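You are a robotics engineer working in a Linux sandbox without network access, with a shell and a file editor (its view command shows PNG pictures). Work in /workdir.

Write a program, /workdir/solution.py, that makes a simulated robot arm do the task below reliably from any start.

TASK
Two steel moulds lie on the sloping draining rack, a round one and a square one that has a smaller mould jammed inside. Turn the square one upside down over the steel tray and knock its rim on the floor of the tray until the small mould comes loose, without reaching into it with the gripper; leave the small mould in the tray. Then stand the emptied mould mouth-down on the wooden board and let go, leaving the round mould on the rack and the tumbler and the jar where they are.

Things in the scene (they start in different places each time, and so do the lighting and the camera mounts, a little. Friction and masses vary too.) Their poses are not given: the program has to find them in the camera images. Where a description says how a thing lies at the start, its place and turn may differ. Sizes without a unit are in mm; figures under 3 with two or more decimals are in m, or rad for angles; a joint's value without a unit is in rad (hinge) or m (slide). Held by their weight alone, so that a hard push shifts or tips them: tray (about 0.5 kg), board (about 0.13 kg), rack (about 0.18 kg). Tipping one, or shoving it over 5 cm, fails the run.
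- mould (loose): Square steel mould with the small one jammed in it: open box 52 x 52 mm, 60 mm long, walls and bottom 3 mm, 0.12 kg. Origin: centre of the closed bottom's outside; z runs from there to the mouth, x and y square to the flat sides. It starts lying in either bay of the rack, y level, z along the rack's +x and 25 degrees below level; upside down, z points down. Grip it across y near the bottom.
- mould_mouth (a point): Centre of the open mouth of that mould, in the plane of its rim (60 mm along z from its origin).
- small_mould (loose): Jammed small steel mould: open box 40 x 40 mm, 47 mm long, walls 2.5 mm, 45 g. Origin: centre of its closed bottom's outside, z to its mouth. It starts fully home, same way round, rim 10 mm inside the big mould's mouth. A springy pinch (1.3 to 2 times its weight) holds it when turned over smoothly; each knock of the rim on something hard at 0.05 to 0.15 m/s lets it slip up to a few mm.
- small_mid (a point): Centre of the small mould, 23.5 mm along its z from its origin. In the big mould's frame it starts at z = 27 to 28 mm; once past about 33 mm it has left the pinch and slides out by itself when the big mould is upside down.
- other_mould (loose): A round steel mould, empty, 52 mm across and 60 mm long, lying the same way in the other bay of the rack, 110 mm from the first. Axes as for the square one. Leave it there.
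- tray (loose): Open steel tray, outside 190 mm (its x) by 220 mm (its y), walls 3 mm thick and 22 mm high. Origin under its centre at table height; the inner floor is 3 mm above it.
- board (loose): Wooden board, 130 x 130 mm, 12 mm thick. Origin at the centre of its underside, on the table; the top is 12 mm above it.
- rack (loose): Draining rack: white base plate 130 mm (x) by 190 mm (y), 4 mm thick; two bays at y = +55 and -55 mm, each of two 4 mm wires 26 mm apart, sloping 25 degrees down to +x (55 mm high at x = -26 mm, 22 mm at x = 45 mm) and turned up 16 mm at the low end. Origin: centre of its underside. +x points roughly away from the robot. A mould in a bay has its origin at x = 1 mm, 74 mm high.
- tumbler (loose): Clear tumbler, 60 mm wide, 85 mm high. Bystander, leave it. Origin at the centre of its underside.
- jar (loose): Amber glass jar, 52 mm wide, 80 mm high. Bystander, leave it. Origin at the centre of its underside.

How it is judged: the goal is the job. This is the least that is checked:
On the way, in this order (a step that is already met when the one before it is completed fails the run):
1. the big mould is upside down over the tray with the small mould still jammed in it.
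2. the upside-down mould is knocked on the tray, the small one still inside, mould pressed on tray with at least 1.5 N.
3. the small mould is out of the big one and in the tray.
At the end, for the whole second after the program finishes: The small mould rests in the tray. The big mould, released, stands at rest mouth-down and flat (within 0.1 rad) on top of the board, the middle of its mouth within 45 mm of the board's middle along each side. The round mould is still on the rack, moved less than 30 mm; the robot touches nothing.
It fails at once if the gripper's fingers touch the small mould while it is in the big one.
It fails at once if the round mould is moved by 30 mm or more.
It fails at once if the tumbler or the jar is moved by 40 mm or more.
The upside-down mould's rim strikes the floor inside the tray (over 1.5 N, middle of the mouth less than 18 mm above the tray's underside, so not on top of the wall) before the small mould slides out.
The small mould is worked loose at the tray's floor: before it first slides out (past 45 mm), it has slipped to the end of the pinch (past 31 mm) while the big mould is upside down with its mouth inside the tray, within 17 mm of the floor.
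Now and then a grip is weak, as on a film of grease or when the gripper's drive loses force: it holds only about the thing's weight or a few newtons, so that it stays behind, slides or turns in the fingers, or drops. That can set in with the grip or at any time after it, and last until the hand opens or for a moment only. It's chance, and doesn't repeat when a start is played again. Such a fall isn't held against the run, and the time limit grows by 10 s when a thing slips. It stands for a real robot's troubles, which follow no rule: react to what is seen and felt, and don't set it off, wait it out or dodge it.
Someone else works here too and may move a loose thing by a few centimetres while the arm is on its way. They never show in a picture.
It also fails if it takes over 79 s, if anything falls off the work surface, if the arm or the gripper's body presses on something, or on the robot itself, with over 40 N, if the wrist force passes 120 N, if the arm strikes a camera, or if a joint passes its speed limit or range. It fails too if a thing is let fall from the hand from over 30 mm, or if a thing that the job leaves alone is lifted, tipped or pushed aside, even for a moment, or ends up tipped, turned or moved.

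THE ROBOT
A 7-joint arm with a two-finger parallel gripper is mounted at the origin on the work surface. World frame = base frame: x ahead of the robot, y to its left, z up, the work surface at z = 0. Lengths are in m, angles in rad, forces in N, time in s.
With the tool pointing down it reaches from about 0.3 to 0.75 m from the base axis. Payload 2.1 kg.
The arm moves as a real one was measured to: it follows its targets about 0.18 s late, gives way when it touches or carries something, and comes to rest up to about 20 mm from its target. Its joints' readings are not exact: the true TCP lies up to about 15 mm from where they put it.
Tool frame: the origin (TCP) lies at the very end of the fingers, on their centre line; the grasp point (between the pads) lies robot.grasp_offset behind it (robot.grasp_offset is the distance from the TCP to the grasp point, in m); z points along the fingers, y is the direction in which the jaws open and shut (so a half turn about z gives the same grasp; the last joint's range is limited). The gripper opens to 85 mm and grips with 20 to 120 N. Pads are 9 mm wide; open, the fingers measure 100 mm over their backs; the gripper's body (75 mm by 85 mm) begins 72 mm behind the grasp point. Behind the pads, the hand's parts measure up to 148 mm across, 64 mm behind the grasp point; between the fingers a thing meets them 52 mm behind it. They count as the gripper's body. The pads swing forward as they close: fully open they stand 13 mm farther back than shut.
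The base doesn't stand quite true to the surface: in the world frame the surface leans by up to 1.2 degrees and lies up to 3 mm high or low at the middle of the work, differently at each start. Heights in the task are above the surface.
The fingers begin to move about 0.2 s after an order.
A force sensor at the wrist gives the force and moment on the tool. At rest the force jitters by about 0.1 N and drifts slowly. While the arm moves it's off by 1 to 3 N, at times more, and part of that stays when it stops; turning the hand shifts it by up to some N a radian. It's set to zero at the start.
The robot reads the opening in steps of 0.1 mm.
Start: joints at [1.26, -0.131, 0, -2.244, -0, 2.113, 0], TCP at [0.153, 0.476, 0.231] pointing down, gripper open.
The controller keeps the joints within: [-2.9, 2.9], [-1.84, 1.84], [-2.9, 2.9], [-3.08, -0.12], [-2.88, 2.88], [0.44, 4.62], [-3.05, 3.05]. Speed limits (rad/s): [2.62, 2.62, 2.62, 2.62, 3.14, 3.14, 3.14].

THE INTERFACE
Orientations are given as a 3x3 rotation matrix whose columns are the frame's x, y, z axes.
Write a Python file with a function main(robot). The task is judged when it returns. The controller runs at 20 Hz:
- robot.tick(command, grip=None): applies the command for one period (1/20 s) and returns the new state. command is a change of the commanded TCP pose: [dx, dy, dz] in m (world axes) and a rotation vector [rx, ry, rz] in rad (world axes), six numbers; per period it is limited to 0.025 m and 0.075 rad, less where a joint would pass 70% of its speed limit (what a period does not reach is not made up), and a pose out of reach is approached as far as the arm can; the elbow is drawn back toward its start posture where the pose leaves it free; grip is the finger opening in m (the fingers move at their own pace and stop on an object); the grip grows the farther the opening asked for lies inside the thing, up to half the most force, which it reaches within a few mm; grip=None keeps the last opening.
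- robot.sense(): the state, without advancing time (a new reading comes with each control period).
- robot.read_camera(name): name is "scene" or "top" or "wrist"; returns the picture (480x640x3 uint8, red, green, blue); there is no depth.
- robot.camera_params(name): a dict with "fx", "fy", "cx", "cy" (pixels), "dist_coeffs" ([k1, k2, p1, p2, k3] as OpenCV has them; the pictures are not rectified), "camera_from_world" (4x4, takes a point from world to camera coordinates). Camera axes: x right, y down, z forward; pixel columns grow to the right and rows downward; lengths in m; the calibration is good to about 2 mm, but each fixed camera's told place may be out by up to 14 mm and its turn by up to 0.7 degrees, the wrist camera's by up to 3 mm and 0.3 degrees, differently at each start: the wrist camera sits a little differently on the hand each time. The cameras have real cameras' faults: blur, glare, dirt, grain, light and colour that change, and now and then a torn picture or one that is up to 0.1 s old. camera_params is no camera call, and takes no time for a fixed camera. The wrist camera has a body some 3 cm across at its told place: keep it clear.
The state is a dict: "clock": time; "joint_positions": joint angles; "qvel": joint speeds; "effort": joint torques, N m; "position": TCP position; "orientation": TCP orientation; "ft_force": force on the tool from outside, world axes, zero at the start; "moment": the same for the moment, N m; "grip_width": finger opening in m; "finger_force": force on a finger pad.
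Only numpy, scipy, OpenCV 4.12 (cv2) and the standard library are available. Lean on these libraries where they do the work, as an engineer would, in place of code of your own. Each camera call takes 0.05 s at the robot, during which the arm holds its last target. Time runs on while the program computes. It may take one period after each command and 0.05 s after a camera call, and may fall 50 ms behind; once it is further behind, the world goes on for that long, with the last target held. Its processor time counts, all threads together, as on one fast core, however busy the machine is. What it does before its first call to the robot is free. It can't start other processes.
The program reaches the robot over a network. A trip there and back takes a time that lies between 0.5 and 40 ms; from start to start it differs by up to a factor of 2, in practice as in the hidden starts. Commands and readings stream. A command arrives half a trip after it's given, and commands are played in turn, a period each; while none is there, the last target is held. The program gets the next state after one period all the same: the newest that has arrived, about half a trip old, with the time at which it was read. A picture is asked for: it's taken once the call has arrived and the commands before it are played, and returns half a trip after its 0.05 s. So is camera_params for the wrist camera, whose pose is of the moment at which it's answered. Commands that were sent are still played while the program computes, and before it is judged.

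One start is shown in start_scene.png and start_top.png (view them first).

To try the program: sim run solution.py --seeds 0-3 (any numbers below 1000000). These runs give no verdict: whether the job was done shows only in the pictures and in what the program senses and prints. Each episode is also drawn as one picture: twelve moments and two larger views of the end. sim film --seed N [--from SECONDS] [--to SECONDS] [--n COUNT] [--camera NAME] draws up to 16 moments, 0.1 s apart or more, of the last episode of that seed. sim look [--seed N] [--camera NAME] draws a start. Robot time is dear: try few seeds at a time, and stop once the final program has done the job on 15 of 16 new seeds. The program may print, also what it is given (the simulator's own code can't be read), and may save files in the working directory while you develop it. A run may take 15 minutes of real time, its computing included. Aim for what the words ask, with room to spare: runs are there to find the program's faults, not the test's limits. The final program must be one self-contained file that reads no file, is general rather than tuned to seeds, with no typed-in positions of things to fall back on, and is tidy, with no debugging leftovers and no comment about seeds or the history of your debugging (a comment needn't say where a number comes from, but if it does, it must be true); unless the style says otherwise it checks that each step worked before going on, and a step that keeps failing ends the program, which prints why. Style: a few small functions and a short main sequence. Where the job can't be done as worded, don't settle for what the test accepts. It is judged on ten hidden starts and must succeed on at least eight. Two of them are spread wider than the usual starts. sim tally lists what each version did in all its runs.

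View /workdir/start_scene.png

View /workdir/start_top.png

```bash
cd /workdir; ls -la; sim --help; sim run --help; sim look --help; sim film --help; nproc; python3 -V
```

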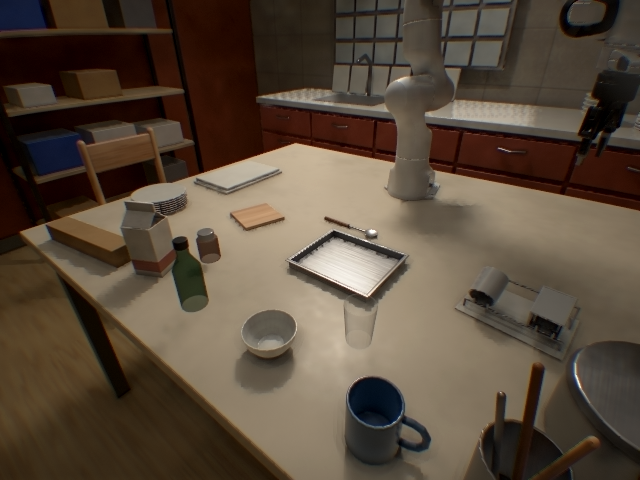

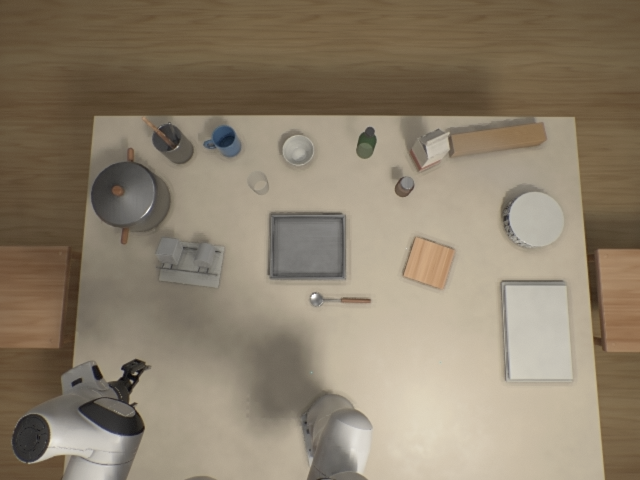

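```text
total 664
drwxr-xr-x  3 agent agent   4096 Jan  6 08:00 .
drwxr-xr-x 23 root  root    4096 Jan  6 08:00 ..
drwxr-xr-x  2 agent agent   4096 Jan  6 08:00 pics
-rw-r--r--  1 agent agent 346877 Jan  1  1970 start_scene.png
-rw-r--r--  1 agent agent 316465 Jan  1  1970 start_top.png
usage: sim [-h] {run,look,film,tally} ...

positional arguments:
  {run,look,film,tally}

options:
  -h, --help            show this help message and exit
usage: sim run [-h] [--seeds SEEDS] [--film] program

positional arguments:
  program

options:
  -h, --help     show this help message and exit
  --seeds SEEDS
  --film
usage: sim look [-h] [--seed SEED] [--camera CAMERA]

options:
  -h, --help       show this help message and exit
  --seed SEED
  --camera CAMERA
usage: sim film [-h] [--seed SEED] [--from START] [--to STOP] [--n N]
                [--camera CAMERA]

options:
  -h, --help       show this help message and exit
  --seed SEED
  --from START
  --to STOP
  --n N
  --camera CAMERA
4
Python 3.13.15
```

```bash
cd /workdir; for s in 1 2 3; do sim look --seed $s; done; sim look --seed 1 --camera wrist; ls pics; sim tally
```

```text
picture: /workdir/pics/look_1.png
picture: /workdir/pics/look_2.png
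picture: /workdir/pics/look_3.png
picture: /workdir/pics/look_4.png
look_1.png
look_2.png
look_3.png
look_4.png
no runs yet
```

View /workdir/pics/look_1.png

View /workdir/pics/look_2.png

View /workdir/pics/look_4.png

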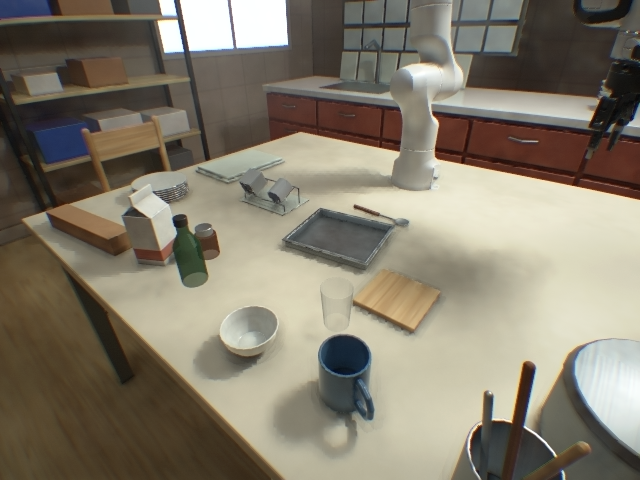

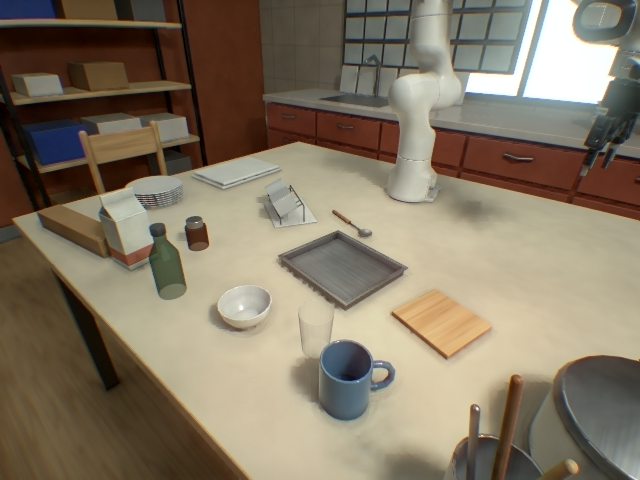

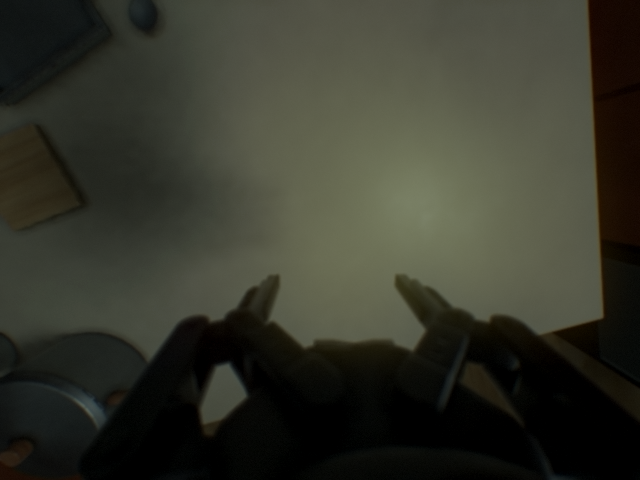

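```bash
cd /workdir; mkdir -p data; cat > probe0.py <<'E'
import numpy as np, pickle, time, os
def main(robot):
    s=robot.sense()
    d={'s':s,'off':robot.grasp_offset}
    for c in ('top','scene','wrist'):
        d[c]=robot.read_camera(c); d[c+'_p']=robot.camera_params(c)
    n=len([f for f in os.listdir('data') if f.startswith('s0_')])
    name='data/s0_%d.pkl'%(time.time_ns())
    pickle.dump(d,open(name,'wb')); print(name)
    if n==0:
        np.set_printoptions(precision=4,suppress=True)
        print({k:v for k,v in d.items() if k not in('top','scene','wrist')}, [a for a in dir(robot) if a[0]!='_'])
E
time sim run probe0.py --seeds 0-0; time sim run probe0.py --seeds 1-15; ls data
```

```text
seed 0: ran (1.47 s)
  peaks (forces smoothed over 0.04 s; joint_speed as a share of its limit): {'wrist_N': 0.04, 'joint_speed': 0.0}
  printed:
    data/s0_1799222509977051625.pkl
    {'s': {'clock': 0.0, 'joint_positions': array([ 1.26  , -0.1261,  0.    , -2.2437, -0.    ,  2.1126,  0.    ]), 'qvel': array([-0.0008,  0.0002, -0.0008, -0.0002,  0.0003,  0.0009,  0.0002]), 'effort': array([ -0.1614, -27.5161,  -0.1973,  23.4421,   0.6714,   2.4657,
             0.0683]), 'position': array([0.1528, 0.4756, 0.2288]), 'orientation': array([[ 0.3058,  0.9521, -0.0015],
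           [ 0.9521, -0.3058, -0.0047],
           [-0.0049,  0.    , -1.    ]]), 'ft_force': array([0., 0., 0.]), 'moment': array([-0.0023, -0.0015, -0.0034]), 'finger_force': 0.0, 'grip_width': 0.085386}, 'off': 0.0187, 'top_p': {'fx': 392.41, 'fy': 391.91, 'cx': 322.59, 'cy': 239.52, 'dist_coeffs': array([-0.0541,  0.0611, -0.001 , -0.0001, -0.0206]), 'camera_from_world': array([[ 0.0053, -0.9999, -0.0117,  0.0195],
           [-0.9915, -0.0037, -0.1301,  0.5461],
           [ 0.13  ,  0.0123, -0.9914,  1.1624],
           [ 0.    ,  0.    ,  0.    ,  1.    ]])}, 'scene_p': {'fx': 339.01, 'fy': 338.09, 'cx': 316.53, 'cy': 232.51, 'dist_coeffs': array([ 0.057, -0.05 ,  0.   ,  0.   ,  0.   ]), 'camera_from_world': array([[-0.6014,  0.7986,  0.0232,  0.3021],
           [ 0.3899,  0.3188, -0.8639, -0.1483],
           [-0.6974, -0.5105, -0.5031,  1.2323],
           [ 0.    ,  0.    ,  0.    ,  1.    ]])}, 'wrist_p': {'fx': 233.8794069192751, 'fy': 233.3337726523888, 'cx': 317.7998352553542, 'cy': 238.03706754530475, 'dist_coeffs': array([0., 0., 0., 0., 0.]), 'camera_from_world': array([[-0.9521,  0.3057,  0.0013,  0.0175],
           [ 0.2961,  0.9211,  0.2527, -0.5145],
           [ 0.076 ,  0.2409, -0.9676,  0.281 ],
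           [ 0.    ,  0.    ,  0.    ,  1.    ]])}} ['PlanningError', 'camera_params', 'grasp_offset', 'read_camera', 'sense', 'tick']
1 run
seed 1: ran (1.47 s)
  peaks (forces smoothed over 0.04 s; joint_speed as a share of its limit): {'wrist_N': 0.06, 'joint_speed': 0.0}
  printed:
    data/s0_1799222518750976333.pkl
seed 2: ran (1.47 s)
  peaks (forces smoothed over 0.04 s; joint_speed as a share of its limit): {'wrist_N': 0.03, 'joint_speed': 0.0}
  printed:
    data/s0_1799222519063387728.pkl
seed 3: ran (1.47 s)
  peaks (forces smoothed over 0.04 s; joint_speed as a share of its limit): {'wrist_N': 0.05, 'joint_speed': 0.0}
  printed:
    data/s0_1799222518473509442.pkl
seed 4: ran (1.47 s)
  peaks (forces smoothed over 0.04 s; joint_speed as a share of its limit): {'wrist_N': 0.05, 'joint_speed': 0.0}
  printed:
    data/s0_1799222520109478542.pkl
seed 5: ran (1.47 s)
  peaks (forces smoothed over 0.04 s; joint_speed as a share of its limit): {'wrist_N': 0.05, 'joint_speed': 0.0}
  printed:
    data/s0_1799222528617117739.pkl
seed 6: ran (1.47 s)
  peaks (forces smoothed over 0.04 s; joint_speed as a share of its limit): {'wrist_N': 0.06, 'joint_speed': 0.0}
  printed:
    data/s0_1799222529711384846.pkl
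seed 7: ran (1.47 s)
  peaks (forces smoothed over 0.04 s; joint_speed as a share of its limit): {'wrist_N': 0.03, 'joint_speed': 0.0}
  printed:
    data/s0_1799222529362545488.pkl
seed 8: ran (1.47 s)
  peaks (forces smoothed over 0.04 s; joint_speed as a share of its limit): {'wrist_N': 0.04, 'joint_speed': 0.0}
  printed:
    data/s0_1799222530313497908.pkl
seed 9: ran (1.47 s)
  peaks (forces smoothed over 0.04 s; joint_speed as a share of its limit): {'wrist_N': 0.05, 'joint_speed': 0.0}
  printed:
    data/s0_1799222539346366821.pkl
seed 10: ran (1.47 s)
  peaks (forces smoothed over 0.04 s; joint_speed as a share of its limit): {'wrist_N': 0.08, 'joint_speed': 0.0}
  printed:
    data/s0_1799222539195037928.pkl
seed 11: ran (1.47 s)
  peaks (forces smoothed over 0.04 s; joint_speed as a share of its limit): {'wrist_N': 0.04, 'joint_speed': 0.0}
  printed:
    data/s0_1799222539643500111.pkl
seed 12: ran (1.47 s)
  peaks (forces smoothed over 0.04 s; joint_speed as a share of its limit): {'wrist_N': 0.05, 'joint_speed': 0.0}
  printed:
    data/s0_1799222540683801879.pkl
seed 13: ran (1.46 s)
  peaks (forces smoothed over 0.04 s; joint_speed as a share of its limit): {'wrist_N': 0.05, 'joint_speed': 0.0}
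  printed:
    data/s0_1799222548466786802.pkl
seed 14: ran (1.47 s)
  peaks (forces smoothed over 0.04 s; joint_speed as a share of its limit): {'wrist_N': 0.03, 'joint_speed': 0.0}
  printed:
    data/s0_1799222548770787217.pkl
seed 15: ran (1.47 s)
  peaks (forces smoothed over 0.04 s; joint_speed as a share of its limit): {'wrist_N': 0.04, 'joint_speed': 0.0}
  printed:
    data/s0_1799222548950789275.pkl
15 run
s0_1799222509977051625.pkl
s0_1799222518473509442.pkl
s0_1799222518750976333.pkl
s0_1799222519063387728.pkl
s0_1799222520109478542.pkl
s0_1799222528617117739.pkl
s0_1799222529362545488.pkl
s0_1799222529711384846.pkl
s0_1799222530313497908.pkl
s0_1799222539195037928.pkl
s0_1799222539346366821.pkl
s0_1799222539643500111.pkl
s0_1799222540683801879.pkl
s0_1799222548466786802.pkl
s0_1799222548770787217.pkl
s0_1799222548950789275.pkl

real	0m9.752s
user	0m0.046s
sys	0m0.022s

real	0m38.554s
user	0m0.039s
sys	0m0.005s
```

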